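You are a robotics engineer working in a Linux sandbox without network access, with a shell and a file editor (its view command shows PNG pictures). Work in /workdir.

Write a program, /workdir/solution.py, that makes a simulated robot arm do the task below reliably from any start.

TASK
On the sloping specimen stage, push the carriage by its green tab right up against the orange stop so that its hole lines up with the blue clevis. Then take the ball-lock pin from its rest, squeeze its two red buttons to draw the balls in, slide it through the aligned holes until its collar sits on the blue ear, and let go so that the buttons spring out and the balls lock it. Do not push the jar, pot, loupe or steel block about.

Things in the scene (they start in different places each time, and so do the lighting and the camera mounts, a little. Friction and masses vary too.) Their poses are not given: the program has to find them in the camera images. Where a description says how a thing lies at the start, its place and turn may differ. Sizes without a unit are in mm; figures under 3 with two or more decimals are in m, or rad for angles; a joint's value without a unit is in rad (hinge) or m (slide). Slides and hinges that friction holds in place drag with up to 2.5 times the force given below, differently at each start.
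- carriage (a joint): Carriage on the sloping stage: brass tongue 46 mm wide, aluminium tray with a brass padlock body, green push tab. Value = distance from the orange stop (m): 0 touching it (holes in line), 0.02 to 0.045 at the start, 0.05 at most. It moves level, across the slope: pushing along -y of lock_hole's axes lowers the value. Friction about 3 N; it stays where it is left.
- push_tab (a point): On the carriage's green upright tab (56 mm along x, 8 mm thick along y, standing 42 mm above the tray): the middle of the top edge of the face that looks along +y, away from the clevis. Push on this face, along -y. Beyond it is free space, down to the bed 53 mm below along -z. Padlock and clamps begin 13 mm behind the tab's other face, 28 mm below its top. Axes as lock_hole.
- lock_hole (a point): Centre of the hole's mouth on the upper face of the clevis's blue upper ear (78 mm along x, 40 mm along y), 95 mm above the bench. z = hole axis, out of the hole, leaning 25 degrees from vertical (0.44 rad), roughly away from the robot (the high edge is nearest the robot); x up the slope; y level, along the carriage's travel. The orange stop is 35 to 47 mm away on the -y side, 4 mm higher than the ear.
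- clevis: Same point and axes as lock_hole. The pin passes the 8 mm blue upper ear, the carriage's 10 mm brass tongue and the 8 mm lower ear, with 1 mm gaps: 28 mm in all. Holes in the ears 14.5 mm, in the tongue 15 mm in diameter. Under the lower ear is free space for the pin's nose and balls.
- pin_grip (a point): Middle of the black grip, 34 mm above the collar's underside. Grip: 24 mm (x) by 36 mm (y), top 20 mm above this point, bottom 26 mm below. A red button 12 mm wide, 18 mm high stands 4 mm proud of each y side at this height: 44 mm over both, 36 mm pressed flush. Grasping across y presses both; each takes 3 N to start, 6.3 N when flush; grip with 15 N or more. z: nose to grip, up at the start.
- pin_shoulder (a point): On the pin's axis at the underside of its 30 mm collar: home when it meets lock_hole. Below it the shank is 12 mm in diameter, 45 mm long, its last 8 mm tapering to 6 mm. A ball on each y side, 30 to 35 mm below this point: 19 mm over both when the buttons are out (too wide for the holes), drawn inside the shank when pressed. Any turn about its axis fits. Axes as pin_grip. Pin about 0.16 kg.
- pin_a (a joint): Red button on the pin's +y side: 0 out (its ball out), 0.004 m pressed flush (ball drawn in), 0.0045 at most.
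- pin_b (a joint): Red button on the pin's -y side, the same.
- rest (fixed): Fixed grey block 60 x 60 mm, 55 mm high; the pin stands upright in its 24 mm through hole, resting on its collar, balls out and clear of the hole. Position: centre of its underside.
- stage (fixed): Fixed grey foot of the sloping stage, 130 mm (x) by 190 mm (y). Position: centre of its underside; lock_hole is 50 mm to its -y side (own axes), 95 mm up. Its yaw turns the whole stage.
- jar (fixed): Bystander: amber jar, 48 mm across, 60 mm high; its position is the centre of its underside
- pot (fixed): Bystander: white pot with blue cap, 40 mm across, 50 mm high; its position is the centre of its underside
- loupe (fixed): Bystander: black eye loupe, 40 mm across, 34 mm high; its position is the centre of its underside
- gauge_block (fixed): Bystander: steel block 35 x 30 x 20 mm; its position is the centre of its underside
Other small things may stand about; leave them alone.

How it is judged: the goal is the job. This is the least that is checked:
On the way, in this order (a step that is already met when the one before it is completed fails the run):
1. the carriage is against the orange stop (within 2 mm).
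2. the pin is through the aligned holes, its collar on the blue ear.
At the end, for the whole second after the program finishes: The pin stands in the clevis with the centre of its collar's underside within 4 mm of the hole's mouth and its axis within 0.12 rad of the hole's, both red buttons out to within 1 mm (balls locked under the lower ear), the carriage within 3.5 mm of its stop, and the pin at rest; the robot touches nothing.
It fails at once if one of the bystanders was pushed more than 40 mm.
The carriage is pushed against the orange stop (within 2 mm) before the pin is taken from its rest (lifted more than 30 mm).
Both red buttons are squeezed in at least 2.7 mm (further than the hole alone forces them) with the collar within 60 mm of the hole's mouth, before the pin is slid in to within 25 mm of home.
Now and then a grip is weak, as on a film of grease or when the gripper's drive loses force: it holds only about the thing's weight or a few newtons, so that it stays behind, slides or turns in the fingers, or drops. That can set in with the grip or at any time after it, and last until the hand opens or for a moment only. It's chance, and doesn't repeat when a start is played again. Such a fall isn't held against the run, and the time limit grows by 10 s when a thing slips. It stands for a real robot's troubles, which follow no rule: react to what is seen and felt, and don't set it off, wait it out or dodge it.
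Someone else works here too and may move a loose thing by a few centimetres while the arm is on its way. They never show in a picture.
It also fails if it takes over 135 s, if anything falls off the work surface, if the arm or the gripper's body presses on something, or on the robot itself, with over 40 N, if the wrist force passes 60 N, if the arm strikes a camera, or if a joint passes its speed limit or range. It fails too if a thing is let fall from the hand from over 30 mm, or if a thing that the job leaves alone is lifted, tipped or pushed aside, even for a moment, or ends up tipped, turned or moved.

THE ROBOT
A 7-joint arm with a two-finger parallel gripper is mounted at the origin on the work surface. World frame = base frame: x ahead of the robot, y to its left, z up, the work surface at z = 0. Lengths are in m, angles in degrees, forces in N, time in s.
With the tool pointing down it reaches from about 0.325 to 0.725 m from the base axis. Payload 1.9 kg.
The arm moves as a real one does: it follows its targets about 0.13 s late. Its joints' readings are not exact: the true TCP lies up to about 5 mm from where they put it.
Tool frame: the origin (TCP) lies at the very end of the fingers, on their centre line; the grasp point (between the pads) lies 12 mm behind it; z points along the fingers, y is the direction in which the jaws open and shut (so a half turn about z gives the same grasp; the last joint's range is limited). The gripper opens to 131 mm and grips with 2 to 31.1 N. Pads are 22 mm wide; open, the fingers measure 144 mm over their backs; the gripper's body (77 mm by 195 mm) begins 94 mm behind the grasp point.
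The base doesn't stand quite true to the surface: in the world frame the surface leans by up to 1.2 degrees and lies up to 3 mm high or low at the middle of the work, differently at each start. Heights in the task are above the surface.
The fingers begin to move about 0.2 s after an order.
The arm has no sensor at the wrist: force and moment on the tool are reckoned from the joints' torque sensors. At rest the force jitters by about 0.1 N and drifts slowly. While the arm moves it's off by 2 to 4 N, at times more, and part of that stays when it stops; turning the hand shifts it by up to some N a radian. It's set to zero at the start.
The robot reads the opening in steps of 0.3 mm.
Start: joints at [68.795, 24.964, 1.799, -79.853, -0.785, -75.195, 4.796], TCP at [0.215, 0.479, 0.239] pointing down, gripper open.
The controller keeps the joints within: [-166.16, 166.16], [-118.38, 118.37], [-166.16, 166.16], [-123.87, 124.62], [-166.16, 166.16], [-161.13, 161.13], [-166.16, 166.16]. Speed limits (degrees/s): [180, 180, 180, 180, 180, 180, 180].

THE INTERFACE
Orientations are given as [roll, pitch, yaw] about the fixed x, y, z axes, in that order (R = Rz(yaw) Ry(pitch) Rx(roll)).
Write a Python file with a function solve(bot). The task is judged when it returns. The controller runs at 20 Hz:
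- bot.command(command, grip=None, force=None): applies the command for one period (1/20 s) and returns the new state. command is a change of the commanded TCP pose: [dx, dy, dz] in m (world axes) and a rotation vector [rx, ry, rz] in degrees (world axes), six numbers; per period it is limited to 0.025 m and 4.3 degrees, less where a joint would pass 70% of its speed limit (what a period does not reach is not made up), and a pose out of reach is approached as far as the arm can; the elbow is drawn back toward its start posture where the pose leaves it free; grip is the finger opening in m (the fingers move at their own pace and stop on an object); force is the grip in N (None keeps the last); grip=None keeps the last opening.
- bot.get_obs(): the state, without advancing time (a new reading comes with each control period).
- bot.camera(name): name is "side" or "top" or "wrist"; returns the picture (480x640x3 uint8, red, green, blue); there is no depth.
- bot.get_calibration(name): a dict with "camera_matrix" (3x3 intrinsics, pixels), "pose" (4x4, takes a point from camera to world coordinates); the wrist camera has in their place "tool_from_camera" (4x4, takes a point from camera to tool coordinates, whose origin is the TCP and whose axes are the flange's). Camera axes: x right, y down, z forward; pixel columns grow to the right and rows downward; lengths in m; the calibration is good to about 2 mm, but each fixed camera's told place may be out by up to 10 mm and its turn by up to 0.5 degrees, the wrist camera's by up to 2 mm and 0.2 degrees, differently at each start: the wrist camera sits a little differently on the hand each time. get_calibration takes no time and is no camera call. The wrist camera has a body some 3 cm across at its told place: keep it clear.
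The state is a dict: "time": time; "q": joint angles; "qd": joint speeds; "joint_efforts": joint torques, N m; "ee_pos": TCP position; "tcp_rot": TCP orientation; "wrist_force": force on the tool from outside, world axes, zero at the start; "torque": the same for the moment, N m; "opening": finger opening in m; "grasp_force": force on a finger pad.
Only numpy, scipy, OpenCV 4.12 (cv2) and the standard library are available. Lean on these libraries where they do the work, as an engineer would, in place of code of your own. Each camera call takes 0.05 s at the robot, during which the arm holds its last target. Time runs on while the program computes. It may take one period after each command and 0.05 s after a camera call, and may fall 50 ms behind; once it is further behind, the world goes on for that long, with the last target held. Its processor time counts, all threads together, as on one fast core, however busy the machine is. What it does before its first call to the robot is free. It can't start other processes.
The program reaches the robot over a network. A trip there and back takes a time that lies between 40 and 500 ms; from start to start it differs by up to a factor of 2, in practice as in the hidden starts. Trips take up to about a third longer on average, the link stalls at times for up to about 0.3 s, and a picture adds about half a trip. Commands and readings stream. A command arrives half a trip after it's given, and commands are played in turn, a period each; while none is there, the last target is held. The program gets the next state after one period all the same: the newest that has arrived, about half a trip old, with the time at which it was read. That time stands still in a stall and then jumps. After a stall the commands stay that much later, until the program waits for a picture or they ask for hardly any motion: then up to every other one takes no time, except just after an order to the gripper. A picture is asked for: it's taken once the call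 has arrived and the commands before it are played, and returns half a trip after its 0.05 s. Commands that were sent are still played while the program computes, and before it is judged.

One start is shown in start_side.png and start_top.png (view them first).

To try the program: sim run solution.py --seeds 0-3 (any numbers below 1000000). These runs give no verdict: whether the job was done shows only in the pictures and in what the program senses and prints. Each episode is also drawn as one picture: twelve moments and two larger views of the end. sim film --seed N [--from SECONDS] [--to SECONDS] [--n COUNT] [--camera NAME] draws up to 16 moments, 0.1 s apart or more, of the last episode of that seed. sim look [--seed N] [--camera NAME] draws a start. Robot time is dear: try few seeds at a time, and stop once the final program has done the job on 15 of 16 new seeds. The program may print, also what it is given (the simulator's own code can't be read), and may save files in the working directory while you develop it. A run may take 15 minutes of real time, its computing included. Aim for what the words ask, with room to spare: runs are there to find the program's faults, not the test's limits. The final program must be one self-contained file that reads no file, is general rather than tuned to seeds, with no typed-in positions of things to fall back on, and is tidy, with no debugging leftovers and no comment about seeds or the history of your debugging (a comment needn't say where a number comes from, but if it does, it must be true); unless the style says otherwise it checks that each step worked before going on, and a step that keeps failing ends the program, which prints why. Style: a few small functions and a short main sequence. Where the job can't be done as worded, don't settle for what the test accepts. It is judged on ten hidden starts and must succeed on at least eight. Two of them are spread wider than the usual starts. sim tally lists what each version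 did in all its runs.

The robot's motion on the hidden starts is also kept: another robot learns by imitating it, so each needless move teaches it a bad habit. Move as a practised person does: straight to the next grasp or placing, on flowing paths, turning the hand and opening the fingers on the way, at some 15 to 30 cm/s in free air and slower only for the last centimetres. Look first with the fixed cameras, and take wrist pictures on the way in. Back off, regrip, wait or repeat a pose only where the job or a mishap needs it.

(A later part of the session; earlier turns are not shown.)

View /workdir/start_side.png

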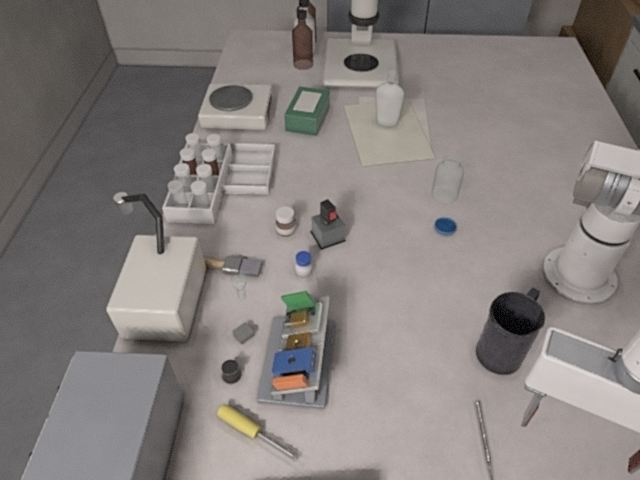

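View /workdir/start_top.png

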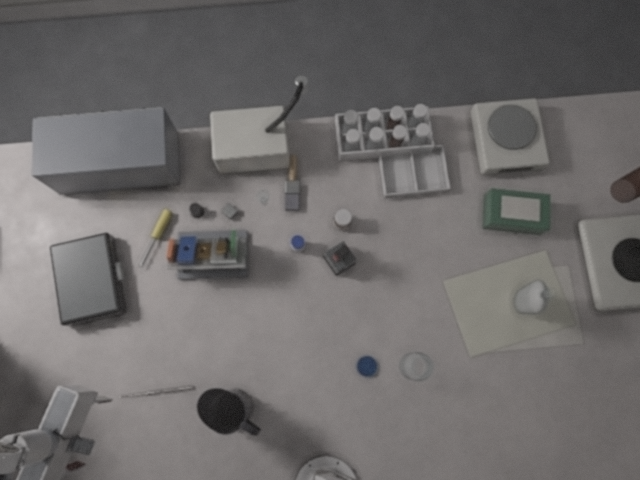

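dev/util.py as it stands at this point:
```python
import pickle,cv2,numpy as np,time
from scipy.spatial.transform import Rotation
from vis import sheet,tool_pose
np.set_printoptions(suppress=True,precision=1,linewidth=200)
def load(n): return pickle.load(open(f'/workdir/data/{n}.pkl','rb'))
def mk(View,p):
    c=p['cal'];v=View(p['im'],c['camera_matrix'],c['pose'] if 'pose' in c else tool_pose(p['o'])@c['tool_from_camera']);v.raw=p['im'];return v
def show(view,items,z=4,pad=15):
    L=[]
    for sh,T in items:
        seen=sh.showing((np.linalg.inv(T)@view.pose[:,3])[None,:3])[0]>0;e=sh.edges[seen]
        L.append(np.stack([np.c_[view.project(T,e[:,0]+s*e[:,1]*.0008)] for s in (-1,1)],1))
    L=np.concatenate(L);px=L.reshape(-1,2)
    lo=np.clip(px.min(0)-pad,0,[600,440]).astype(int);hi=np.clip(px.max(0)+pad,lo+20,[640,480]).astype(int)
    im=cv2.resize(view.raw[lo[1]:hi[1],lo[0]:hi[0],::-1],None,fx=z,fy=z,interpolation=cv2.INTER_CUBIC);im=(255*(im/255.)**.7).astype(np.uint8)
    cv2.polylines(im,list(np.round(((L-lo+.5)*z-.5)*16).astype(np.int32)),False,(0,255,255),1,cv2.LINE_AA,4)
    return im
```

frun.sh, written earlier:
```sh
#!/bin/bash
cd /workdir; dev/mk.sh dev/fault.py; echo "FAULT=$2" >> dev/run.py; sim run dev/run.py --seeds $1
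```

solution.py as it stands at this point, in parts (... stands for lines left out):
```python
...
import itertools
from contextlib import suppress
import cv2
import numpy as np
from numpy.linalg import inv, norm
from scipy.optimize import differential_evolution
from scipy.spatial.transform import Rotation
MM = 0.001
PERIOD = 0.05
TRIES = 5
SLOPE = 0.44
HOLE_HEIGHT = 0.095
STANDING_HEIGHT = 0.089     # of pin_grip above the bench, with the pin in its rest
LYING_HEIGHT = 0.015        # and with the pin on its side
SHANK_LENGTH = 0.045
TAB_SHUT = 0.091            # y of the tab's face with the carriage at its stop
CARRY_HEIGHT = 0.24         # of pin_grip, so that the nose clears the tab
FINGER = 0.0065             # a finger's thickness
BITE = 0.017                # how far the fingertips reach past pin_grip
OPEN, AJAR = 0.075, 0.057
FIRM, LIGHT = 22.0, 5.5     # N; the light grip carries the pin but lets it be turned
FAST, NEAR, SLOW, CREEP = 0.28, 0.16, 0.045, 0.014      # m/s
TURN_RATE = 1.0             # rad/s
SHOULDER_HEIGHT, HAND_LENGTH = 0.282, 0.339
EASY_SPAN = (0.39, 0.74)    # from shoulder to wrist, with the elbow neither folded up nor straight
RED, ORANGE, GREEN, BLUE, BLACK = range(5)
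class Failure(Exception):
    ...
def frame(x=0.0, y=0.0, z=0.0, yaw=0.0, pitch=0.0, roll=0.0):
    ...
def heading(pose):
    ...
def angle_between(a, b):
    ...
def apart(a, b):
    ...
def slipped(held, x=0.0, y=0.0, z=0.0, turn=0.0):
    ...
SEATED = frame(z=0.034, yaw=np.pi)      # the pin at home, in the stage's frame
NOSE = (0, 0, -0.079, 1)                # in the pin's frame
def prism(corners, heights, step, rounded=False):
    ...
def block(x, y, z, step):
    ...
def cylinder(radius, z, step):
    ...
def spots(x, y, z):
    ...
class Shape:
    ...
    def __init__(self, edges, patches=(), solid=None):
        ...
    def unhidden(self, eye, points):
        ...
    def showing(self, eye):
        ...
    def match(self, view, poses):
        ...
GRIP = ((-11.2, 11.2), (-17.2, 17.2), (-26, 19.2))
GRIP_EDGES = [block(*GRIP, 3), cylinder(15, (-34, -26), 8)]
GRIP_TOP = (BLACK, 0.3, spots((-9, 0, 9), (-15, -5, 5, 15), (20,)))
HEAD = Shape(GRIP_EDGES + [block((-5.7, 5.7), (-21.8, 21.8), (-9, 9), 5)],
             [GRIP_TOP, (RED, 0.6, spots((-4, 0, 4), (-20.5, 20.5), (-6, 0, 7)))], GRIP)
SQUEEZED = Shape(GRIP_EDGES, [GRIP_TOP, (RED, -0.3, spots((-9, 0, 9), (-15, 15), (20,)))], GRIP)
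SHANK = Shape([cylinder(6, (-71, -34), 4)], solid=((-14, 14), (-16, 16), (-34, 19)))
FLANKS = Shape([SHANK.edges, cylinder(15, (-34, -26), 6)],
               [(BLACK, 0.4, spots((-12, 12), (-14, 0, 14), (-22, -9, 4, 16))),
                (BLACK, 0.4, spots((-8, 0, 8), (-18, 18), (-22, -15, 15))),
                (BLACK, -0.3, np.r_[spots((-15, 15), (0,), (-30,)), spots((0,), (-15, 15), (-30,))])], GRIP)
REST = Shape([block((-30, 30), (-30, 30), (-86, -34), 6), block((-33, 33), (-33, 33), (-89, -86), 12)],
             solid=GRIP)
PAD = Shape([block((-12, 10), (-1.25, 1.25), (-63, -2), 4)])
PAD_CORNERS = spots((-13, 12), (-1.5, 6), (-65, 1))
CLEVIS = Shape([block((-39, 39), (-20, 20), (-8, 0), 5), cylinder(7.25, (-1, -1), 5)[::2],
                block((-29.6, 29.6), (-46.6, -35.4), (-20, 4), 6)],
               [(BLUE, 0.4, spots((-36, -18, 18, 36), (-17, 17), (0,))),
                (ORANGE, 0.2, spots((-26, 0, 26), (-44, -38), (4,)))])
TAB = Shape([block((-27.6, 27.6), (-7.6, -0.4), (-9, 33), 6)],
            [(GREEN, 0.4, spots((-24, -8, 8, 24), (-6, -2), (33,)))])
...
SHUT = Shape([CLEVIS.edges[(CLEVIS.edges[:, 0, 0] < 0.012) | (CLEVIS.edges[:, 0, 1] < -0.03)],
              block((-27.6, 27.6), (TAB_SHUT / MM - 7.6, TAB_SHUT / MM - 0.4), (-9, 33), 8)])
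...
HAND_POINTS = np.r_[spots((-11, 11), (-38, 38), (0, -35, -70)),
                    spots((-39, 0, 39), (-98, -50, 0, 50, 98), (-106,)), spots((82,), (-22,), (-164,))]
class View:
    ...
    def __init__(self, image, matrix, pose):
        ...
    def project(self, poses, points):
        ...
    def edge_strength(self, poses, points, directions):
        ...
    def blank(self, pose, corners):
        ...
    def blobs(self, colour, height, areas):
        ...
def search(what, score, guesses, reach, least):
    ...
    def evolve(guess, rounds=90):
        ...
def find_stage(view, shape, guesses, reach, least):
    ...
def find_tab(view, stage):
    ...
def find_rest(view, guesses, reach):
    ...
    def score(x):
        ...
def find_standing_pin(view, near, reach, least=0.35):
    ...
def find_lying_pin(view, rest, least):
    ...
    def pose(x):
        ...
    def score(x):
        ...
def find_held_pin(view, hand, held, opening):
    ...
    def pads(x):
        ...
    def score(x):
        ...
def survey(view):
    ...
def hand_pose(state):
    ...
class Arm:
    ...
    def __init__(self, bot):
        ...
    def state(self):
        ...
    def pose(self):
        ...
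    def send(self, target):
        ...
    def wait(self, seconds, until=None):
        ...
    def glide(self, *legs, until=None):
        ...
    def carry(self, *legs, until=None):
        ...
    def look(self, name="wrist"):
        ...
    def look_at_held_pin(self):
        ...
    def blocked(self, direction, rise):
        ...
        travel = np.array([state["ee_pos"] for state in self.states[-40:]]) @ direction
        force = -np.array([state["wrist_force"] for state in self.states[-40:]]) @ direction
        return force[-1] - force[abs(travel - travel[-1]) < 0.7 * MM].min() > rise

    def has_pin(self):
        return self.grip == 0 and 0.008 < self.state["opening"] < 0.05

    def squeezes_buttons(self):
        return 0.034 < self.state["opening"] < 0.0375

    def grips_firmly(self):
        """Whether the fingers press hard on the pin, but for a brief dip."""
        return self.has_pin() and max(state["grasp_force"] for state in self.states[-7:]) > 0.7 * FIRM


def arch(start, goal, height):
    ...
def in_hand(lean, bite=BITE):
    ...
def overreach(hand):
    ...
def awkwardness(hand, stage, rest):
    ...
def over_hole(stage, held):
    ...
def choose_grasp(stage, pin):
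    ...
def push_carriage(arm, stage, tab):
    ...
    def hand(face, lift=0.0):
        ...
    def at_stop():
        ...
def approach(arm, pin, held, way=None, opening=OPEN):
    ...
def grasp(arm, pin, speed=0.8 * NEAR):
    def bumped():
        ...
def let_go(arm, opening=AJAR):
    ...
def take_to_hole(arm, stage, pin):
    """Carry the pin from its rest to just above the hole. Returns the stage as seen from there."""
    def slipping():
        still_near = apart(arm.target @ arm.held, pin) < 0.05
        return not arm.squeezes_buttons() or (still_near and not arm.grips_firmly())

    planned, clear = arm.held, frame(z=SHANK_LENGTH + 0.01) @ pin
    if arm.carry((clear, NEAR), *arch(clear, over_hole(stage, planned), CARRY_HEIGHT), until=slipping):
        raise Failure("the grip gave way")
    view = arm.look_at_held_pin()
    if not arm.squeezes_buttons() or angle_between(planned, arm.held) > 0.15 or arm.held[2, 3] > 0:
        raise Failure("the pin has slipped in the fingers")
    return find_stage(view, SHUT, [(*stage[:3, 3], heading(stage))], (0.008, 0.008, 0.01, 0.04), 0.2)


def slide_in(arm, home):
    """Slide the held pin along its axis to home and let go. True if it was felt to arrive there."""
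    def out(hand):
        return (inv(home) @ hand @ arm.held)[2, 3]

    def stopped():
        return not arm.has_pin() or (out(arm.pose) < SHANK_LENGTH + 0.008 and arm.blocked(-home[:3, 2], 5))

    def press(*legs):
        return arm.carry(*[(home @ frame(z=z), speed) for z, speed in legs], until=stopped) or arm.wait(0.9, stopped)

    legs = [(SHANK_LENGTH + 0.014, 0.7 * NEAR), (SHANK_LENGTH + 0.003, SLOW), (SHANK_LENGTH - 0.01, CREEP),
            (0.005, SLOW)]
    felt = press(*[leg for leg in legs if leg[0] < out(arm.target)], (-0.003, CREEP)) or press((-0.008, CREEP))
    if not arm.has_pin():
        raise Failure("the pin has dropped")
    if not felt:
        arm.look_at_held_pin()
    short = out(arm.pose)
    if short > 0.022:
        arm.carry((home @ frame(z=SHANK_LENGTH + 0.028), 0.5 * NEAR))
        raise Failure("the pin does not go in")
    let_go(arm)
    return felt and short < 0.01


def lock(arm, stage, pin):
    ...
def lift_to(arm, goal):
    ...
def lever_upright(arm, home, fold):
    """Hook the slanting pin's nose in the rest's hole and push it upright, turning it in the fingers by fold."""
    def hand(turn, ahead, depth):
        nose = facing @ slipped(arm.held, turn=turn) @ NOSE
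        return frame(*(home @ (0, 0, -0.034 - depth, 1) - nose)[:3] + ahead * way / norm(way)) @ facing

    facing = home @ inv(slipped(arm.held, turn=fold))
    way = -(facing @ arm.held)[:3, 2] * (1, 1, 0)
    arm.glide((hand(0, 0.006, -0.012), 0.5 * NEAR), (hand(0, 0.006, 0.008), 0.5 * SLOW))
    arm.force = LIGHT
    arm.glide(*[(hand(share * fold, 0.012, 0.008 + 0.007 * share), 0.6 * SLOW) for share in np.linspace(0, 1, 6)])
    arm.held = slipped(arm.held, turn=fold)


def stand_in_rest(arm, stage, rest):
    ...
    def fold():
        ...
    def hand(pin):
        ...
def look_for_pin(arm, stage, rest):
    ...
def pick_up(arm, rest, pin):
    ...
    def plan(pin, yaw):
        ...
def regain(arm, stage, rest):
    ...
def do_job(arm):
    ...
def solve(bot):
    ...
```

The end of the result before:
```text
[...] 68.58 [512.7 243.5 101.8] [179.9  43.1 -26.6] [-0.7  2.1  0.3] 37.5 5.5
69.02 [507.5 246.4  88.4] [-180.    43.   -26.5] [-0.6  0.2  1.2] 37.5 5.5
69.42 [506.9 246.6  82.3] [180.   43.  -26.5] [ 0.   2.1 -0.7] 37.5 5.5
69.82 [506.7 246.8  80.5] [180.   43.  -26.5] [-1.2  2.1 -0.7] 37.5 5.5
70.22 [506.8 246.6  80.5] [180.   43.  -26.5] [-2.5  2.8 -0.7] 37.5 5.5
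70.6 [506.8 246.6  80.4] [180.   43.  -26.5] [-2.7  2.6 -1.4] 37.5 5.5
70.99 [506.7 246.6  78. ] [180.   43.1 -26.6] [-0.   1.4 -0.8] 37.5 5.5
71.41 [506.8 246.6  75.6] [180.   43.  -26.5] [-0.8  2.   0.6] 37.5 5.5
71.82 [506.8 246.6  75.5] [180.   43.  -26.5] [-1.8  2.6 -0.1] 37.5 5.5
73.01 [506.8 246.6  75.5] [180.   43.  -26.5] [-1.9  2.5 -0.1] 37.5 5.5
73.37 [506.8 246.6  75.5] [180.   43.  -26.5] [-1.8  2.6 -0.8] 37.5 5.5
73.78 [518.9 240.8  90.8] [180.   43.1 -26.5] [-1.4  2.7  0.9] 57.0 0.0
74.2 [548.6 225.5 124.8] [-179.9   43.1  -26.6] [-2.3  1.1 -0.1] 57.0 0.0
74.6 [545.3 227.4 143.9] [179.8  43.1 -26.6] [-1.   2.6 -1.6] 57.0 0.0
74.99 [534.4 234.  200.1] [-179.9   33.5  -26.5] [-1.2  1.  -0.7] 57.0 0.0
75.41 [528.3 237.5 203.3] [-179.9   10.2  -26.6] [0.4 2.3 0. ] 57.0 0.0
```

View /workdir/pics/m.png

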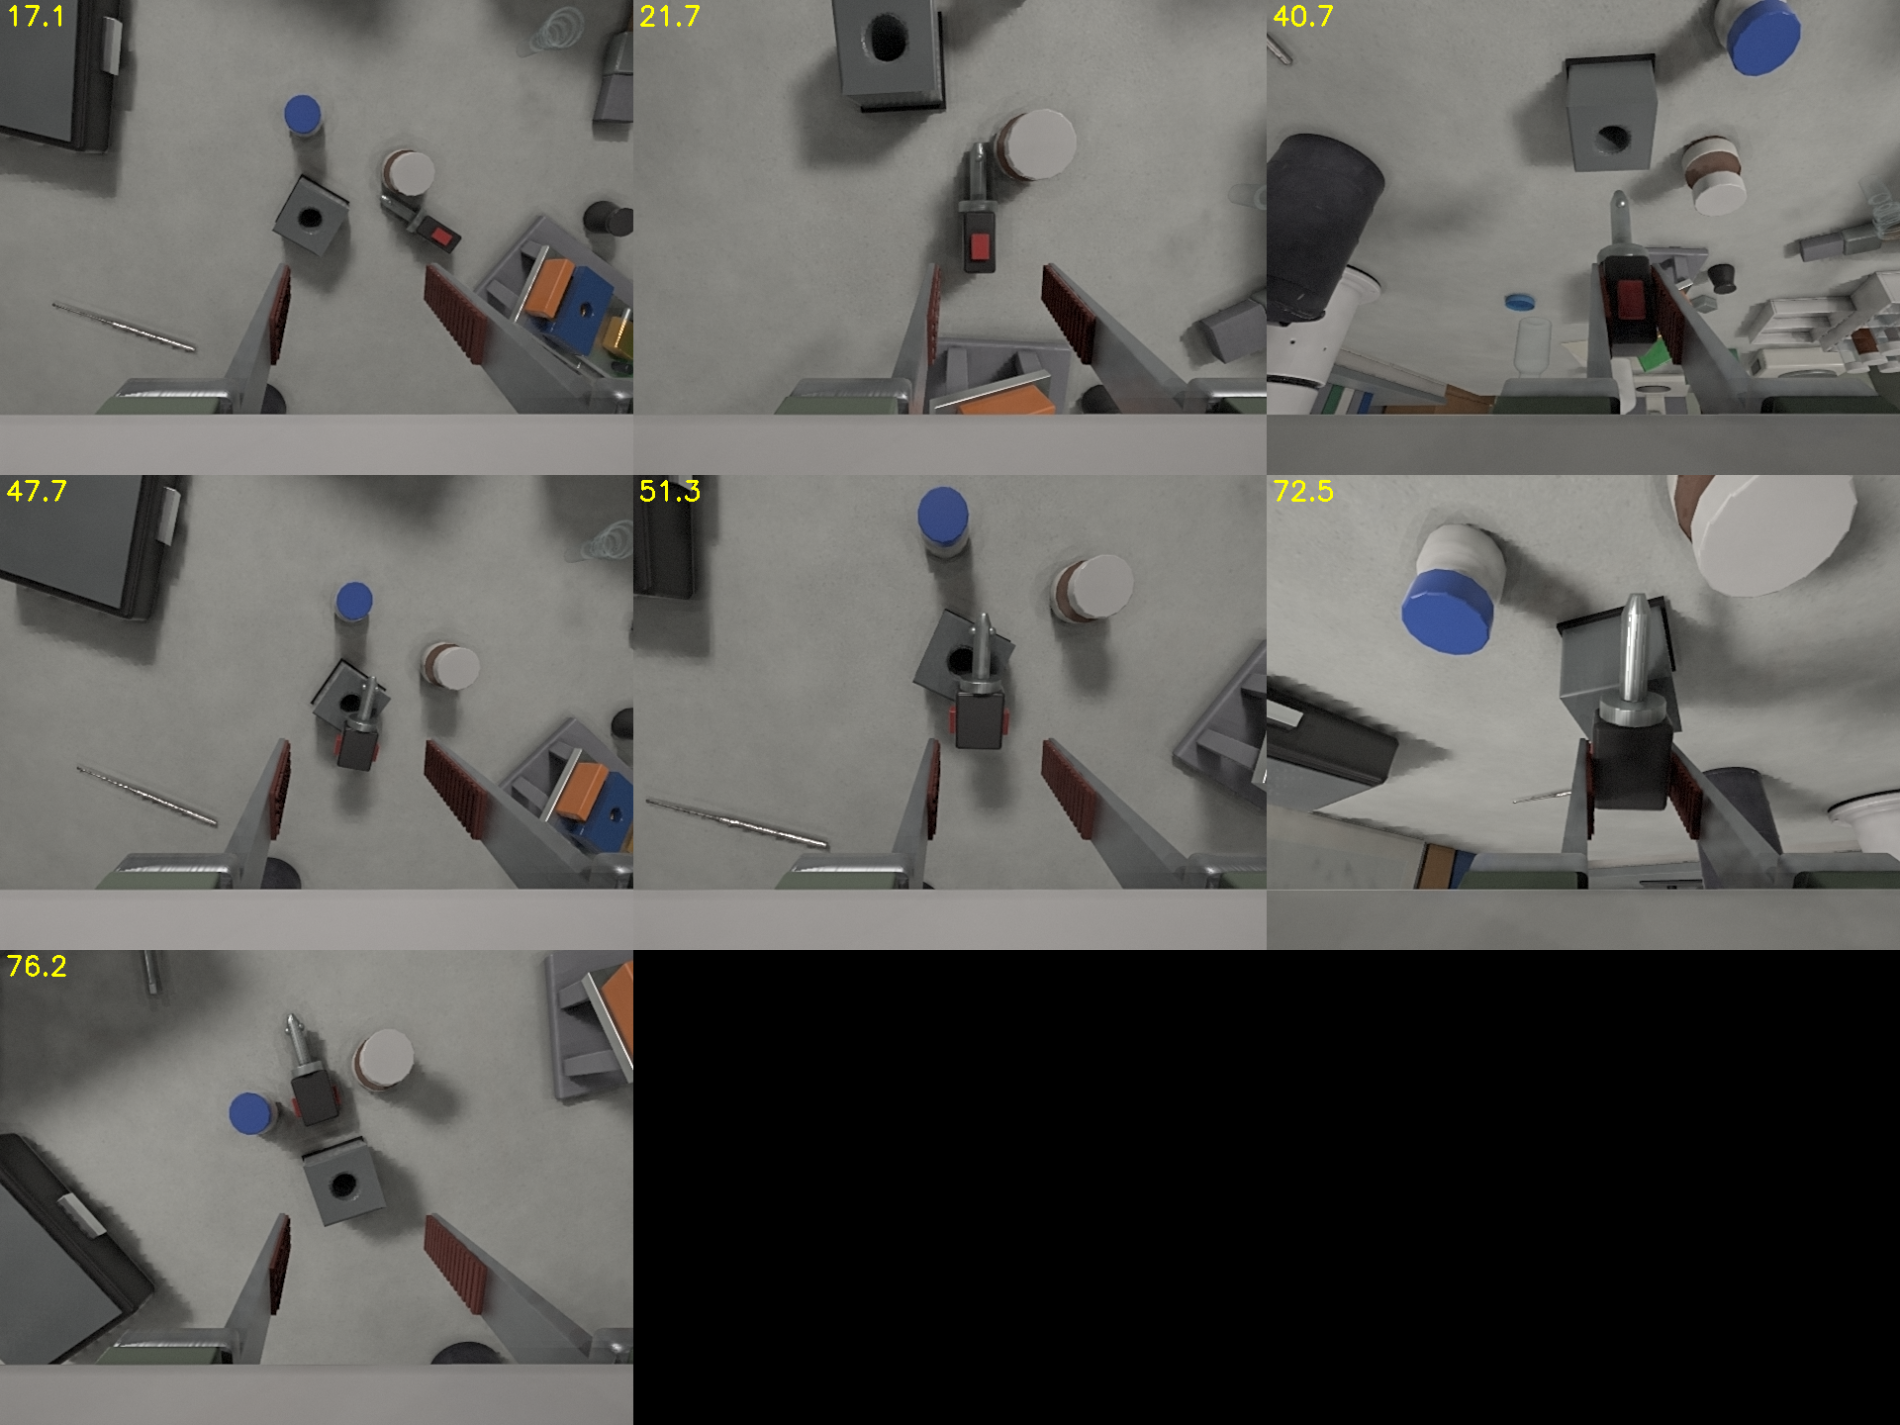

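```bash
cd /workdir && python3 - <<'E'
s=open('/workdir/solution.py').read()
s=s.replace('''    arm.glide(*[(hand(share * fold, 0.012, 0.008 + 0.007 * share), 0.6 * SLOW) for share in np.linspace(0, 1, 6)])
''','''    swing = [(hand(turn, 0.011, 0.009), 0.6 * SLOW) for turn in np.linspace(0, fold, 6)]
    arm.glide(*swing, (hand(fold, 0.003, 0.009), CREEP), (hand(fold, 0.002, 0.022), CREEP))
''')
s=s.replace('''        else:
            arm.look_at_held_pin()
    slide_in''','''        elif arm.squeezes_buttons():
            arm.look_at_held_pin()
    slide_in''')
open('/workdir/solution.py','w').write(s)
E
dev/frun.sh 12 "('drop',14)"
```

```text
seed 12: ran (59.26 s, 4.56 s of it while the program computed)
  peaks (forces smoothed over 0.04 s; joint_speed as a share of its limit): {'wrist_N': 12.84, 'joint_speed': 0.32}
  printed:
    log r25
    Try 1: the grip gave way.
    Try 2: the pin has dropped.
    The pin is locked.
seed 12 drawn, picture: /workdir/pics/film_31_12.png
1 run
```

View /workdir/pics/film_31_12.png

```bash
cd /workdir/dev; python3 - <<'E'
from util import *
d=load('r25')
for i,(c,g,o) in enumerate(d['log']):
    if (11<o['time']<17.5 and i%3==0) or (33<o['time']<48 and i%8==0): print(round(o['time'],2),g,o['ee_pos']*1e3,o['tcp_rot'],o['wrist_force'],round(o['opening']*1e3,1),round(o['grasp_force'],1))
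E
```

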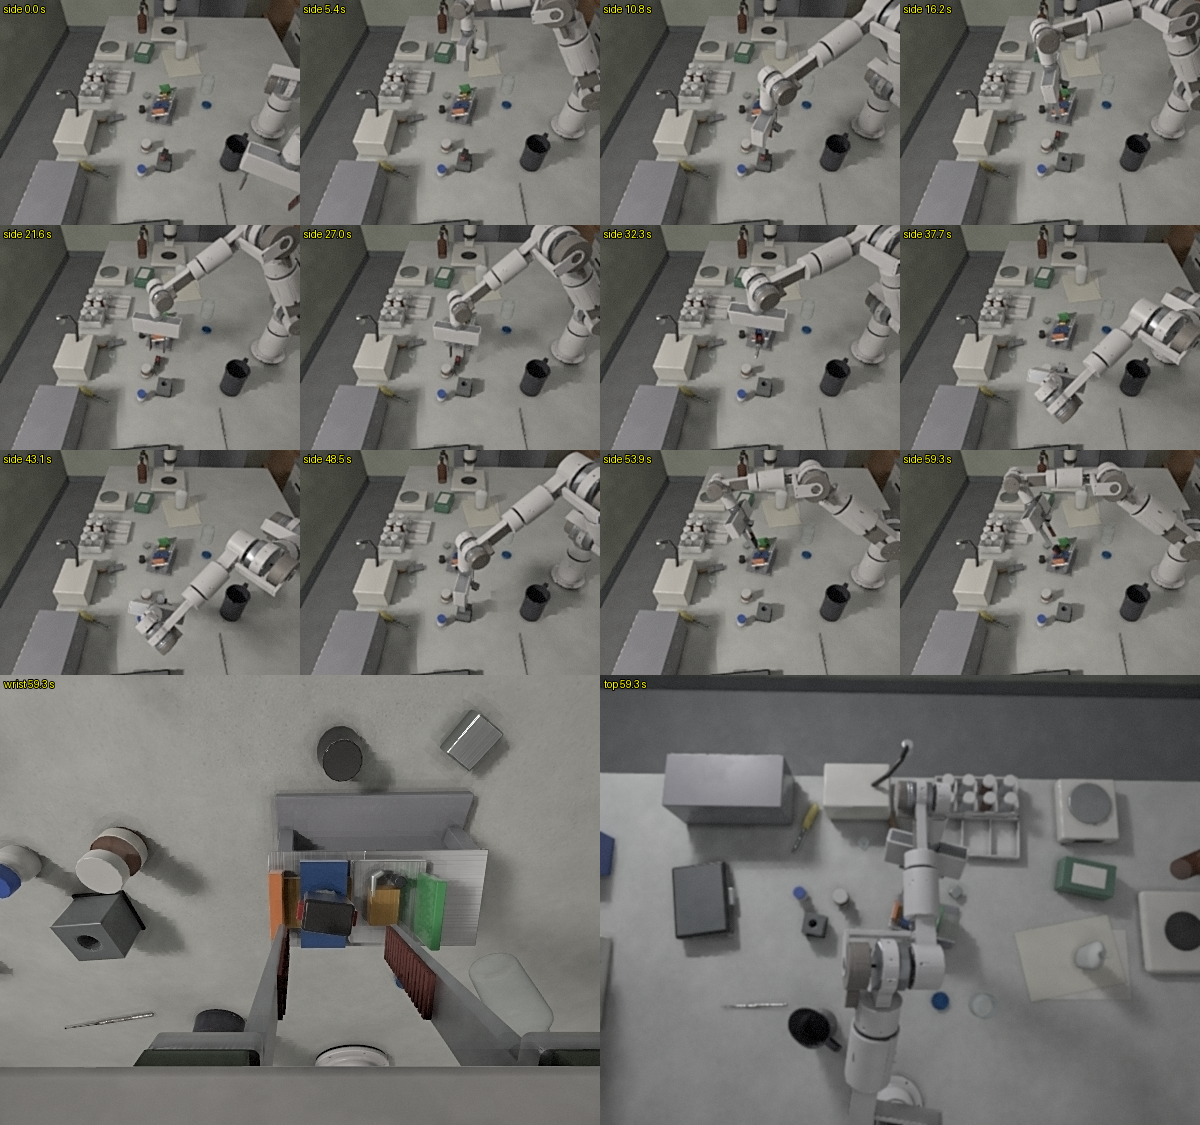

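```text
11.12 0.075 [507.9 245.8 161.2] [180.   -1.1 -18.7] [-2.6 -0.8  0.6] 75.1 0.0
11.26 0.075 [507.9 245.9 161.2] [180.   -1.1 -18.7] [-2.6 -1.7  0.2] 75.1 0.0
11.39 0.075 [508.9 246.5 159.5] [-179.9   -1.2  -18.8] [-1.9  0.9  2. ] 75.1 0.0
11.54 0 [509.  245.8 149.3] [179.9  -1.1 -19.4] [-0.3  2.4  0.8] 75.1 0.0
11.72 0 [511.8 245.  132.7] [-180.    -1.2  -20.5] [-2.5  1.7  1.5] 75.1 0.0
11.87 0 [512.8 244.2 111.4] [179.9  -1.1 -21.2] [-0.7  3.2  1.2] 75.1 0.0
12.03 0 [513.4 244.   91.8] [179.9  -1.1 -21.5] [-1.3  1.9  1.3] 75.1 0.0
12.18 0 [513.4 244.1  79.2] [179.9  -1.  -21.5] [-0.8  1.5  0.7] 75.1 0.0
12.28 0 [513.7 244.2  75.8] [180.   -1.1 -21.5] [-0.8  2.1  0.9] 61.6 0.0
12.41 0 [514.2 244.1  75.4] [-180.    -1.2  -21.5] [-3.1  3.2 -1. ] 35.9 7.0
12.62 0 [514.2 244.2  75.4] [-180.    -1.2  -21.5] [-3.1  2.7  2.2] 35.9 22.0
12.76 0 [514.3 244.2  75.4] [-180.    -1.2  -21.5] [-3.5  2.9  3.2] 35.9 22.0
12.88 0 [514.3 244.2  75.4] [-180.    -1.2  -21.5] [-3.7  3.3  4. ] 35.9 22.0
13.07 0 [514.3 244.2  75.4] [-180.    -1.2  -21.5] [-4.   3.5  5.1] 35.9 22.0
13.22 0 [513.2 243.3  75.4] [179.9  -1.  -21.5] [-2.9  1.8 -2. ] 35.9 22.0
13.37 0.05 [512.4 242.6  85.6] [179.7  -0.9 -21.5] [-1.4  2.2 -3.2] 35.9 22.0
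13.53 0.05 [513.8 242.9 110.2] [179.9  -1.1 -21.5] [-2.9  2.3 -2.8] 35.9 22.0
13.68 0 [515.1 236.3 140.5] [179.9  -1.1 -21.4] [-1.   3.4 -3.3] 35.9 22.0
13.82 0 [518.  223.4 171.7] [180.   -1.1 -21.4] [-2.3  3.6 -1.4] 35.9 22.0
13.91 0 [520.5 212.  192.9] [-180.    -0.8  -21.2] [-1.6  2.5  0.4] 40.6 4.2
14.12 0 [528.2 171.7 222. ] [179.8   2.4 -20. ] [-2.6  3.1  1. ] 49.9 0.0
14.27 0 [535.1 131.4 225.1] [179.5   7.1 -18.5] [-0.7  2.2  0.5] 49.6 0.0
14.38 0 [540.6  99.1 225.1] [179.3  11.1 -17.2] [-0.9  2.5  1.7] 31.8 0.0
14.57 0 [544.6  69.9 222.7] [179.3  14.4 -16.5] [-0.8  1.8 -1.2] 1.9 0.0
14.72 0 [544.1  73.5 224.4] [179.6  14.7 -15.8] [-0.7  1.7 -0.2] 0.5 0.0
14.86 0 [544.   73.4 224.6] [179.6  14.7 -15.8] [-0.6  1.2  1. ] 0.5 0.0
15.03 0 [543.8  74.3 224.2] [179.5  14.7 -16. ] [-1.1  0.3  0.1] 0.5 0.0
15.17 0.075 [541.4  86.1 223.2] [179.6  14.8 -15.7] [-2.   2.5 -0.6] 0.5 0.0
15.32 0.075 [541.2  86.3 223.6] [179.5  14.6 -15.9] [-0.4  0.1  0.2] 0.5 0.0
15.47 0.075 [541.1  87.5 223.5] [179.5  14.6 -15.9] [-0.1  3.3  0.5] 0.5 0.0
15.62 0.075 [541.2  86.9 223.8] [179.5  14.6 -15.9] [-1.9  3.8  0.3] 0.5 0.0
15.72 0.075 [540.6  87.  226.6] [179.5  14.7 -15.9] [-1.6  1.  -2.3] 0.5 0.0
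15.89 0.075 [541.1  88.4 239.3] [179.6  14.2 -15. ] [-1.7  1.1 -1.9] 15.3 0.0
16.07 0.075 [538.8 106.  246.7] [-179.7   12.2   -9.8] [-1.   0.7  0.5] 52.1 0.0
16.23 0.075 [534.  132.7 242.3] [-179.1    9.3   -1.9] [-1.6  1.3  1.6] 73.7 0.0
16.38 0.075 [529.3 159.4 235.7] [-178.9    6.2    6. ] [-1.7  0.5  0.8] 75.1 0.0
33.12 0 [517.1 215.7 195. ] [-179.9   42.8   78.5] [-2.5 -0.5  0.3] 24.1 21.7
33.52 0 [512.4 235.8 164.2] [-179.9   42.9   78.5] [-2.5 -0.4 -1. ] 24.1 21.7
33.93 0 [510.9 229.9 156.7] [-180.    43.    78.5] [-2.2  0.2  0. ] 24.1 21.7
34.34 0 [506.4 207.2 136. ] [180.   43.   78.5] [-0.4  0.  -0.1] 24.1 21.7
34.74 0 [503.8 193.5 120.1] [179.9  42.9  78.4] [-0.3 -0.5  0.8] 24.1 21.7
35.12 0 [503.8 192.7 110.8] [180.   43.   78.4] [-1.5 -1.  -0.3] 24.1 21.7
35.52 0 [503.6 194.1 103.2] [-180.    42.8   78.5] [-1.   3.4  3.2] 24.1 21.7
35.92 0 [503.7 193.4 102.5] [-180.    43.    78.4] [-2.4  0.6 -0. ] 24.1 5.5
36.27 0 [504.7 199.9 104.4] [-179.9   43.2   78.4] [-2.  -0.5 -0.9] 23.8 5.5
36.73 0 [507.3 211.4 110.7] [-180.    43.    78.4] [-2.4 -2.  -1.2] 24.1 5.5
37.13 0 [509.  219.6 114.3] [-180.    43.    78.4] [-3.8  0.9 -1. ] 24.1 5.5
37.52 0 [511.  229.2 117.3] [-180.    43.    78.4] [-2.9 -1.8 -0.9] 24.1 5.5
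37.9 0 [513.1 239.1 119. ] [-180.    43.    78.4] [-2.9 -1.4 -1.8] 24.1 5.5
38.3 0 [514.2 244.9 119.4] [-180.    43.    78.4] [-4.5 -1.7 -0.3] 24.1 5.5
38.73 0 [513.2 240.4 119.1] [180.   42.9  78.5] [-2.7  1.3 -1.5] 24.1 5.5
39.13 0 [513.1 238.7 115. ] [179.9  42.9  78.4] [-1.9  0.8  0.3] 24.1 5.5
39.48 0 [512.9 238.2 109.7] [-180.    43.    78.4] [-1.9  0.6  1.1] 24.1 5.5
39.92 0 [513.  237.8 106.4] [180.   43.   78.4] [-2.3  0.4 -0.5] 24.1 5.5
40.33 0 [512.4 236.7  93.8] [-180.    43.    78.5] [-2.9 -2.4 -1. ] 24.1 5.5
40.74 0 [512.4 236.   84.6] [180.   43.   78.4] [-1.2  0.8  0.2] 24.1 5.5
41.12 0 [512.4 236.   80.7] [-180.    43.    78.4] [-3.1  0.4 -0.4] 24.1 5.5
41.53 0 [512.5 235.9  80.7] [180.   43.   78.4] [-2.6  0.9 -0. ] 24.1 5.5
41.93 0 [512.4 235.8  80.6] [-180.    43.    78.4] [-2.9  1.1  0.4] 24.1 5.5
42.33 0 [512.6 235.8  80. ] [-180.    43.    78.4] [-3.6  1.   1.8] 24.1 5.5
42.71 0 [512.5 235.2  79.2] [179.8  43.2  78.2] [-4.   1.3  8.9] 24.1 5.5
43.12 0.057 [512.4 235.2  79.2] [179.8  43.2  78.2] [-4.7  1.3  8.7] 24.1 5.5
43.52 0.057 [512.5 235.4  79.1] [179.8  43.2  78.2] [-2.  -0.4  2.4] 24.4 0.2
43.93 0.057 [518.5 261.3 107. ] [179.8  43.1  78.3] [-2.3 -0.3 -1. ] 57.0 0.0
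44.32 0.057 [522.  281.9 128.5] [179.9  43.1  78.3] [-2.6 -1.  -0.4] 57.0 0.0
44.71 0.057 [520.2 276.7 158.8] [179.8  43.1  78.1] [-2.1  0.  -1.5] 57.0 0.0
45.1 0.057 [518.2 265.8 200.1] [174.8  38.2  64.4] [-2.8  0.7  0.6] 57.0 0.0
45.54 0.057 [518.3 262.9 201.5] [170.1  26.5  40.3] [-3.6  1.6 -0.1] 57.0 0.0
45.88 0.057 [517.9 261.1 202.2] [170.4  16.8  23.4] [-2.1  2.9 -0. ] 57.0 0.0
46.31 0.075 [517.6 258.2 203.1] [174.7   5.4   3. ] [-0.8  1.6  1.2] 57.0 0.0
47.48 0.075 [512.6 243.7 165.1] [-179.9   -1.2  -11.6] [-1.7  2.6  0.8] 75.1 0.0
47.88 0.075 [512.6 243.6 164.1] [-180.    -1.1  -11.6] [-1.9  1.8  2.6] 75.1 0.0
```

```bash
cd /workdir && cp solution.py dev/v3.py && dev/frun.sh 24 "('drop',4)"; dev/frun.sh 25 "('drop',10)"; dev/frun.sh 22 "('drop',20)"
```

```text
seed 24: ran (30.73 s, 1.07 s of it while the program computed)
  peaks (forces smoothed over 0.04 s; joint_speed as a share of its limit): {'wrist_N': 17.39, 'joint_speed': 0.25}
  printed:
    log r26
    Try 1: the grip gave way.
    Try 2: the pin has dropped.
    The pin is locked.
seed 24 drawn, picture: /workdir/pics/film_32_24.png
1 run
seed 25: ran (26.32 s, 1.01 s of it while the program computed)
  peaks (forces smoothed over 0.04 s; joint_speed as a share of its limit): {'wrist_N': 16.9, 'joint_speed': 0.21}
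  printed:
    log r27
    Try 1: the grip gave way.
    The pin is locked.
seed 25 drawn, picture: /workdir/pics/film_33_25.png
1 run
seed 22: ran (58.32 s, 3.47 s of it while the program computed)
  peaks (forces smoothed over 0.04 s; joint_speed as a share of its limit): {'wrist_N': 18.97, 'joint_speed': 0.35}
  printed:
    log r28
    Try 1: the grip gave way.
    Try 2: the pin has dropped.
    The pin is locked.
seed 22 drawn, picture: /workdir/pics/film_34_22.png
1 run
```

View /workdir/pics/film_34_22.png

```bash
cd /workdir/dev; cat ends.py; python3 ends.py r25 r26 r27 r28;  python3 - <<'E'
from util import *
for n in ('r26','r27'):
  d=load(n);print([(p['name'][0],round(p['o']['time'],1)) for p in d['pics']])
  t0=d['pics'][2]['o']['time']
  for i,(c,g,o) in enumerate(d['log']):
    if t0+1<o['time']<t0+11 and i%5==0: print(round(o['time'],2),g,o['ee_pos']*1e3,o['wrist_force'],round(o['opening']*1e3,1),round(o['grasp_force'],1))
E
```

View /workdir/pics/m1.png

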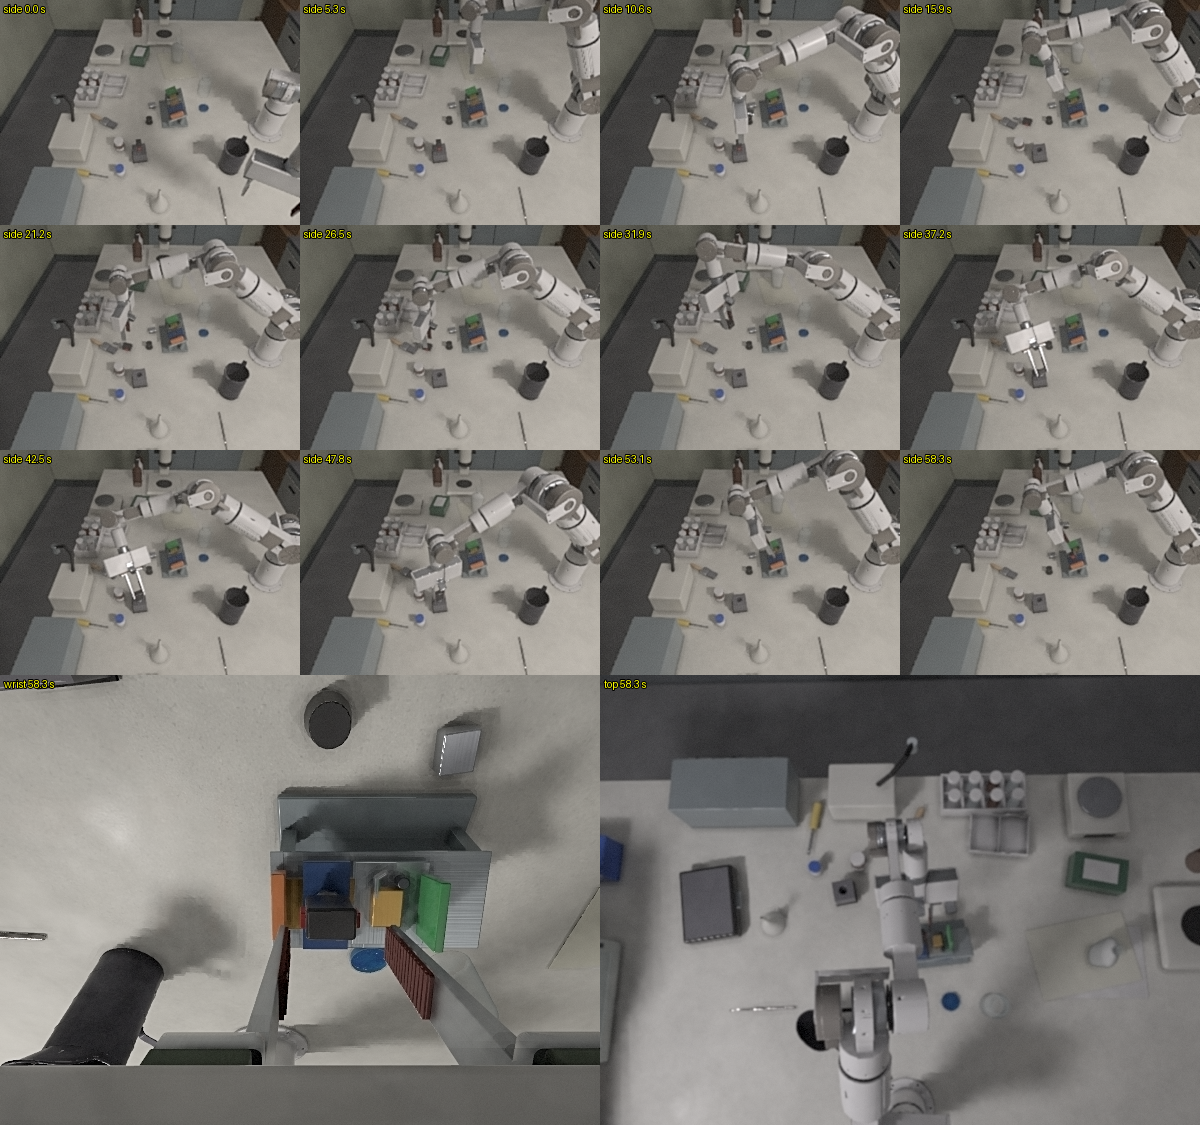

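```text
from util import *
import sys
ims=[]
for n in sys.argv[1:]:
    im=cv2.resize(load(n)['pics'][-1]['im'][170:320,280:470,::-1],None,fx=2.5,fy=2.5,interpolation=cv2.INTER_CUBIC);cv2.putText(im,n,(5,20),0,.7,(0,255,255),2);ims.append(im)
sheet(ims,4,'/workdir/pics/m1.png')
[('s', 0.5), ('w', 5.1), ('w', 11.3), ('w', 16.7), ('w', 18.2), ('w', 23.7), ('w', 29.1)]
12.43 0 [419.6 231.7 139.2] [-2.2 -0.8  0.5] 75.1 0.0
12.68 0 [419.9 236.6 105.6] [-0.6  1.3 -0.5] 75.1 0.0
12.92 0 [420.  236.3  83.3] [-0.9  0.7  0.1] 75.1 0.0
13.18 0 [420.6 236.3  79.7] [-1.7 -0.6  3. ] 35.9 22.0
13.43 0.05 [420.6 236.3  79.7] [-1.4 -0.4  5.8] 35.9 22.0
13.62 0.05 [420.6 236.3  79.7] [-2.2 -0.8  7.2] 35.9 22.0
13.92 0 [418.8 236.2  80.1] [-2.5  1.1 -2.2] 35.9 22.0
14.18 0 [420.4 236.1 110.9] [ 0.2  1.3 -0.1] 48.5 0.0
14.43 0 [423.5 223.7 160.4] [-1.2  1.5 -1.5] 49.9 0.0
14.68 0 [433.  193.6 208.1] [-1.   1.4 -0. ] 7.7 0.0
14.93 0 [431.5 192.2 209.8] [0.1 2.2 0.9] 0.5 0.0
15.18 0 [431.3 193.1 210.7] [ 0.4  0.4 -1.2] 0.5 0.0
15.38 0.075 [430.3 197.2 212. ] [-2.1 -0.5 -0.4] 0.5 0.0
15.68 0.075 [430.3 197.3 212.6] [-0.7  0.7 -0.1] 0.5 0.0
15.93 0.075 [430.1 198.  222.1] [-1.4  0.4 -1.4] 3.0 0.0
16.96 0.075 [419.4 236.6 219.9] [-1.   1.1  0.6] 75.1 0.0
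17.23 0.075 [419.4 236.6 219.8] [-0.5  0.8  0.4] 75.1 0.0
17.48 0.075 [419.7 236.8 217.9] [-0.4  1.4  1.4] 75.1 0.0
18.45 0.075 [419.4 235.8 167.8] [-0.6  2.2 -0.1] 75.1 0.0
18.72 0.075 [419.3 235.7 167.7] [0.5 2.5 0.1] 75.1 0.0
18.96 0.075 [419.5 235.8 167.1] [0.6 2.8 0.5] 75.1 0.0
19.22 0 [419.5 236.  148.8] [-0.6  0.5  1. ] 75.1 0.0
19.47 0 [419.  235.8 113.8] [-1.4  2.   0.1] 75.1 0.0
19.7 0 [418.7 235.6  86.2] [-0.5  0.3  0.5] 75.1 0.0
19.94 0 [419.3 235.8  77.3] [-2.3  1.4  0.1] 55.1 0.0
20.22 0 [419.5 235.7  77.3] [-0.9  1.3  2.7] 35.9 22.0
20.47 0 [419.5 235.7  77.3] [-1.   1.2  5. ] 35.9 22.0
20.71 0 [419.5 235.7  77.3] [-0.8  1.2  5.4] 35.9 22.0
20.96 0 [417.5 235.3  86.4] [-1.1 -0.6 -2.8] 35.9 22.0
21.12 0 [418.6 235.5 109.3] [-1.9  2.2 -3.9] 35.9 22.0
21.46 0 [425.1 212.3 181.1] [-0.   2.3 -1.9] 35.9 22.0
21.72 0 [428.7 191.8 207.4] [-4.   3.1 -3.1] 35.9 22.0
21.95 0 [443.8 138.2 222.6] [-0.3  2.6 -1.9] 35.9 22.0
22.21 0 [460.9  68.7 222.8] [-1.6  2.8 -1.3] 35.9 22.0
[('s', 0.4), ('w', 4.0), ('w', 9.4), ('w', 15.0), ('w', 19.7), ('w', 24.8)]
10.56 0 [ 566.1 -226.4  114.4] [-2.9  1.1  2.2] 75.1 0.0
10.82 0 [ 566.9 -227.2   83.3] [-1.5  2.1  3.8] 75.1 0.0
11.07 0 [ 567.5 -227.1   74.6] [-2.4  4.1  3.1] 44.7 0.2
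11.31 0 [ 567.6 -227.6   74.6] [-2.5  2.   4.9] 35.9 22.4
11.57 0 [ 566.8 -227.4   72.9] [-0.8 -0.1  2.4] 35.9 22.0
11.83 0.05 [ 567.2 -227.7   81.4] [-2.   1.6 -1.5] 35.9 21.9
12.07 0 [ 567.4 -227.5   82.3] [-2.8 -0.1 -2.1] 35.9 21.9
12.32 0 [ 567.7 -228.    83.2] [-3.2  0.2 -0.3] 49.3 0.0
12.58 0 [ 567.5 -227.7   79.8] [-1.   1.   1.5] 49.0 0.0
12.83 0 [ 567.7 -227.5   78.7] [-4.4  3.7 14.7] 35.9 21.9
13.07 0.057 [ 568.5 -228.1   78.6] [-4.9  3.9 17.2] 35.9 21.9
13.32 0.057 [ 568.5 -228.2   78.7] [-1.4  1.9  6.6] 35.9 21.9
13.58 0.057 [ 566.5 -229.1   85.8] [-1.6 -0.1 -0. ] 55.1 0.0
13.8 0.057 [ 567.5 -229.2  113.4] [-2.5  0.7  0.5] 57.0 0.0
14.07 0.057 [ 567.9 -229.3  146.2] [-1.2  1.7  1.2] 57.0 0.0
14.28 0.075 [ 567.2 -228.9  150.3] [-2.4  1.7 -1.1] 57.0 0.0
15.16 0.075 [ 567.1 -227.5  163.7] [-0.8  2.1  0. ] 75.1 0.0
15.43 0.075 [ 567.1 -227.5  163.8] [-0.9  2.1 -0.1] 75.1 0.0
15.66 0.075 [ 568.  -227.9  162.9] [-1.6  1.8  1.4] 75.1 0.0
15.93 0 [ 567.7 -227.5  138.9] [-1.9  0.9  4. ] 75.1 0.0
16.17 0 [ 567.3 -226.5  106.3] [-2.   1.8  1.5] 75.1 0.0
16.43 0 [ 567.2 -226.    81.2] [-1.6  1.7  2.3] 74.8 0.0
16.68 0 [ 567.6 -226.8   78.6] [-2.5  0.8  3.5] 35.9 21.9
16.93 0 [ 567.6 -226.8   78.6] [-2.4  0.4  4.4] 35.9 21.9
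17.13 0 [ 567.6 -226.8   78.6] [-2.5  0.6  5.3] 35.9 21.9
17.43 0 [ 565.7 -224.4   87. ] [-1.   2.7 -3. ] 35.9 21.9
17.69 0 [ 566.1 -223.1  131.5] [-1.   1.2 -2. ] 35.9 21.9
17.93 0 [ 564.3 -200.   186.5] [-1.3  0.5 -0.3] 35.9 21.9
18.15 0 [ 560.  -160.2  220.2] [-0.9 -1.5  0.1] 35.9 21.9
18.43 0 [550.8 -83.5 225.3] [-2.7 -0.3 -0. ] 35.9 21.9
18.67 0 [542.9 -19.2 225.3] [-1.9 -0.  -1.8] 35.9 21.9
18.94 0 [534.7  46.8 216.7] [-2.1  0.5  1.7] 35.9 21.9
19.18 0 [530.4  78.4 195.3] [-1.9  1.   2.5] 35.9 21.9
20.12 0 [528.4  92.6 181.9] [-1.6  1.5 -0.6] 35.9 21.9
20.38 0 [528.6  92.7 181.5] [-2.6  1.1  0.1] 35.9 21.9
```

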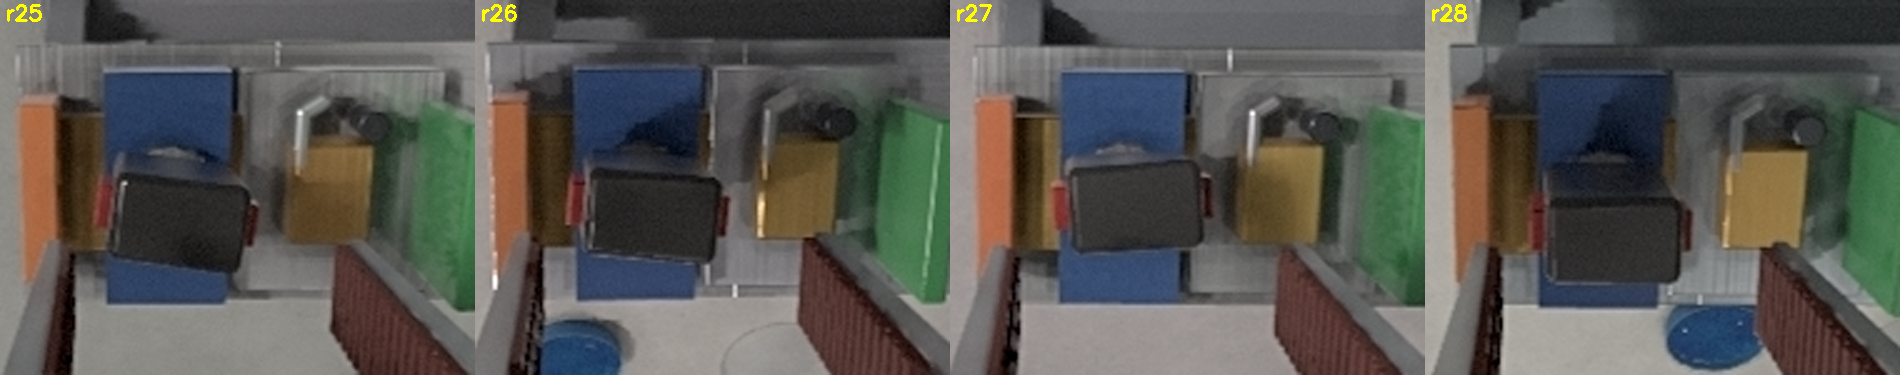

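```bash
cd /workdir/dev; python3 - <<'E'
from util import *
d=load('r27')
for i,(c,g,o) in enumerate(d['log']):
    if 10.9<o['time']<12.4: print(round(o['time'],2),g,c[:3]*1e3,o['ee_pos']*1e3,o['wrist_force'],round(o['opening']*1e3,1),round(o['grasp_force'],1))
E
```

```text
10.93 0 [0. 0. 0.] [ 566.9 -227.3   76.7] [-2.4  1.2  2.8] 70.4 0.0
10.97 0 [0. 0. 0.] [ 566.9 -227.3   75.7] [-2.3  2.2  1.9] 64.9 0.0
11.01 0 [0. 0. 0.] [ 567.1 -227.4   75. ] [-2.   1.3  1.8] 56.7 0.0
11.07 0 [0. 0. 0.] [ 567.5 -227.1   74.6] [-2.4  4.1  3.1] 44.7 0.2
11.13 0 [0. 0. 0.] [ 567.5 -227.5   74.6] [-2.2  2.2  4.1] 36.4 21.7
11.18 0 [ 0.  -0.   0.1] [ 567.5 -227.5   74.6] [-2.6  2.5  5.5] 36.4 21.7
11.2 0 [0.  0.  0.5] [ 567.5 -227.5   74.6] [-2.7  2.7  6.1] 36.4 21.7
11.26 0 [0.  0.  1.4] [ 567.5 -227.5   74.6] [-3.   2.8  7. ] 36.4 21.7
11.31 0 [0.  0.  2.6] [ 567.6 -227.6   74.6] [-2.5  2.   4.9] 35.9 22.4
11.38 0 [0. 0. 4.] [ 567.3 -227.4   73.2] [-0.2  1.1  4.1] 41.6 3.8
11.43 0 [0. 0. 0.] [ 566.9 -227.3   72.9] [-1.3  0.6  2.2] 35.9 21.9
11.45 0 [0. 0. 0.] [ 566.9 -227.4   72.9] [-0.9  0.5  2.4] 35.9 21.9
11.5 0 [0. 0. 0.] [ 566.8 -227.4   72.8] [-1.1  0.4  3.5] 35.9 22.0
11.57 0 [0. 0. 0.] [ 566.8 -227.4   72.9] [-0.8 -0.1  2.4] 35.9 22.0
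11.59 0 [0. 0. 0.] [ 566.8 -227.4   72.9] [-0.5  0.   1.3] 35.9 21.9
11.63 0.05 [0. 0. 0.] [ 566.5 -227.3   73. ] [ 0.1 -0.2  1. ] 35.9 21.9
11.72 0.05 [0. 0. 0.] [ 565.5 -226.9   75.3] [ 0.9  1.2 -0.3] 35.9 21.9
11.78 0.05 [0. 0. 0.] [ 565.9 -227.    78.2] [-2.8  1.3 -0.6] 35.9 21.9
11.83 0.05 [ 0. -0. -0.] [ 567.2 -227.7   81.4] [-2.   1.6 -1.5] 35.9 21.9
11.87 0.05 [ 0.   0.  -0.1] [ 567.5 -227.9   82.3] [-2.3  2.3 -0.3] 35.9 21.9
11.92 0.05 [ 0.   0.  -0.3] [ 567.2 -227.7   82.4] [-1.5  0.4 -2.1] 35.9 21.9
11.98 0.05 [ 0.   0.  -0.6] [ 567.  -227.4   82.1] [-2.8 -0.2 -1.6] 35.9 21.9
12.03 0.05 [-0.   0.  -0.8] [ 567.3 -227.4   82.2] [-3.4 -0.4 -1.9] 35.9 21.9
12.07 0 [ 0.   0.  -0.9] [ 567.4 -227.5   82.3] [-2.8 -0.1 -2.1] 35.9 21.9
12.12 0 [ 0.  0. -1.] [ 567.4 -227.6   82.4] [-3.1  0.2 -2.4] 35.9 21.9
12.18 0 [ 0.  0. -1.] [ 567.4 -227.6   82.5] [-2.5  0.5 -2.8] 38.4 5.1
12.23 0 [-0.   0.  -0.9] [ 567.4 -227.7   82.5] [-2.7  1.  -1. ] 46.0 0.0
12.28 0 [ 0.   0.  -0.8] [ 567.7 -227.9   83.1] [-2.9  0.3  0.1] 48.5 0.0
12.32 0 [ 0.   0.  -0.7] [ 567.7 -228.    83.2] [-3.2  0.2 -0.3] 49.3 0.0
12.38 0 [ 0.   0.  -0.7] [ 567.6 -227.9   82.6] [-1.9  1.   0.7] 49.9 0.0
```

```bash
cd /workdir && python3 - <<'E'
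s=open('/workdir/solution.py').read()
s=s.replace('''    def squeezes_buttons(self):
        return 0.034 < self.state["opening"] < 0.0375
''','''    def squeezes_buttons(self):
        """Whether the buttons are pressed flush, but for a brief lapse."""
        return self.has_pin() and any(0.034 < state["opening"] < 0.0375 for state in self.states[-7:])
''')
s=s.replace("press hard on the pin, but for a brief dip.","press hard on the pin, but for a brief lapse.")
open('/workdir/solution.py','w').write(s)
E
dev/frun.sh 26 "('drop',36)"; dev/frun.sh 27 "('drop',75)"
```

```text
seed 26: ran (37.83 s, 8.69 s of it while the program computed)
  peaks (forces smoothed over 0.04 s; joint_speed as a share of its limit): {'wrist_N': 13.89, 'joint_speed': 0.36}
  printed:
    log r29
    Try 1: cannot see the pin in the hand.
    Try 2: cannot see the fallen pin.
    Try 3: the pin lies out of reach.
    Try 4: the pin lies out of reach.
    Try 5: the pin lies out of reach.
    Stopped: the pin is not locked after 5 tries.
seed 26 drawn, picture: /workdir/pics/film_35_26.png
1 run
seed 27: ran (84.17 s, 5.31 s of it while the program computed)
  peaks (forces smoothed over 0.04 s; joint_speed as a share of its limit): {'wrist_N': 36.77, 'joint_speed': 0.41}
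  printed:
    log r30
    Try 1: the pin has dropped.
    Try 2: the pin has slipped in the fingers.
    Try 3: the grip gave way.
    Try 4: the grip gave way.
    Try 5: the grip gave way.
    Stopped: the pin is not locked after 5 tries.
seed 27 drawn, picture: /workdir/pics/film_36_27.png
1 run
```

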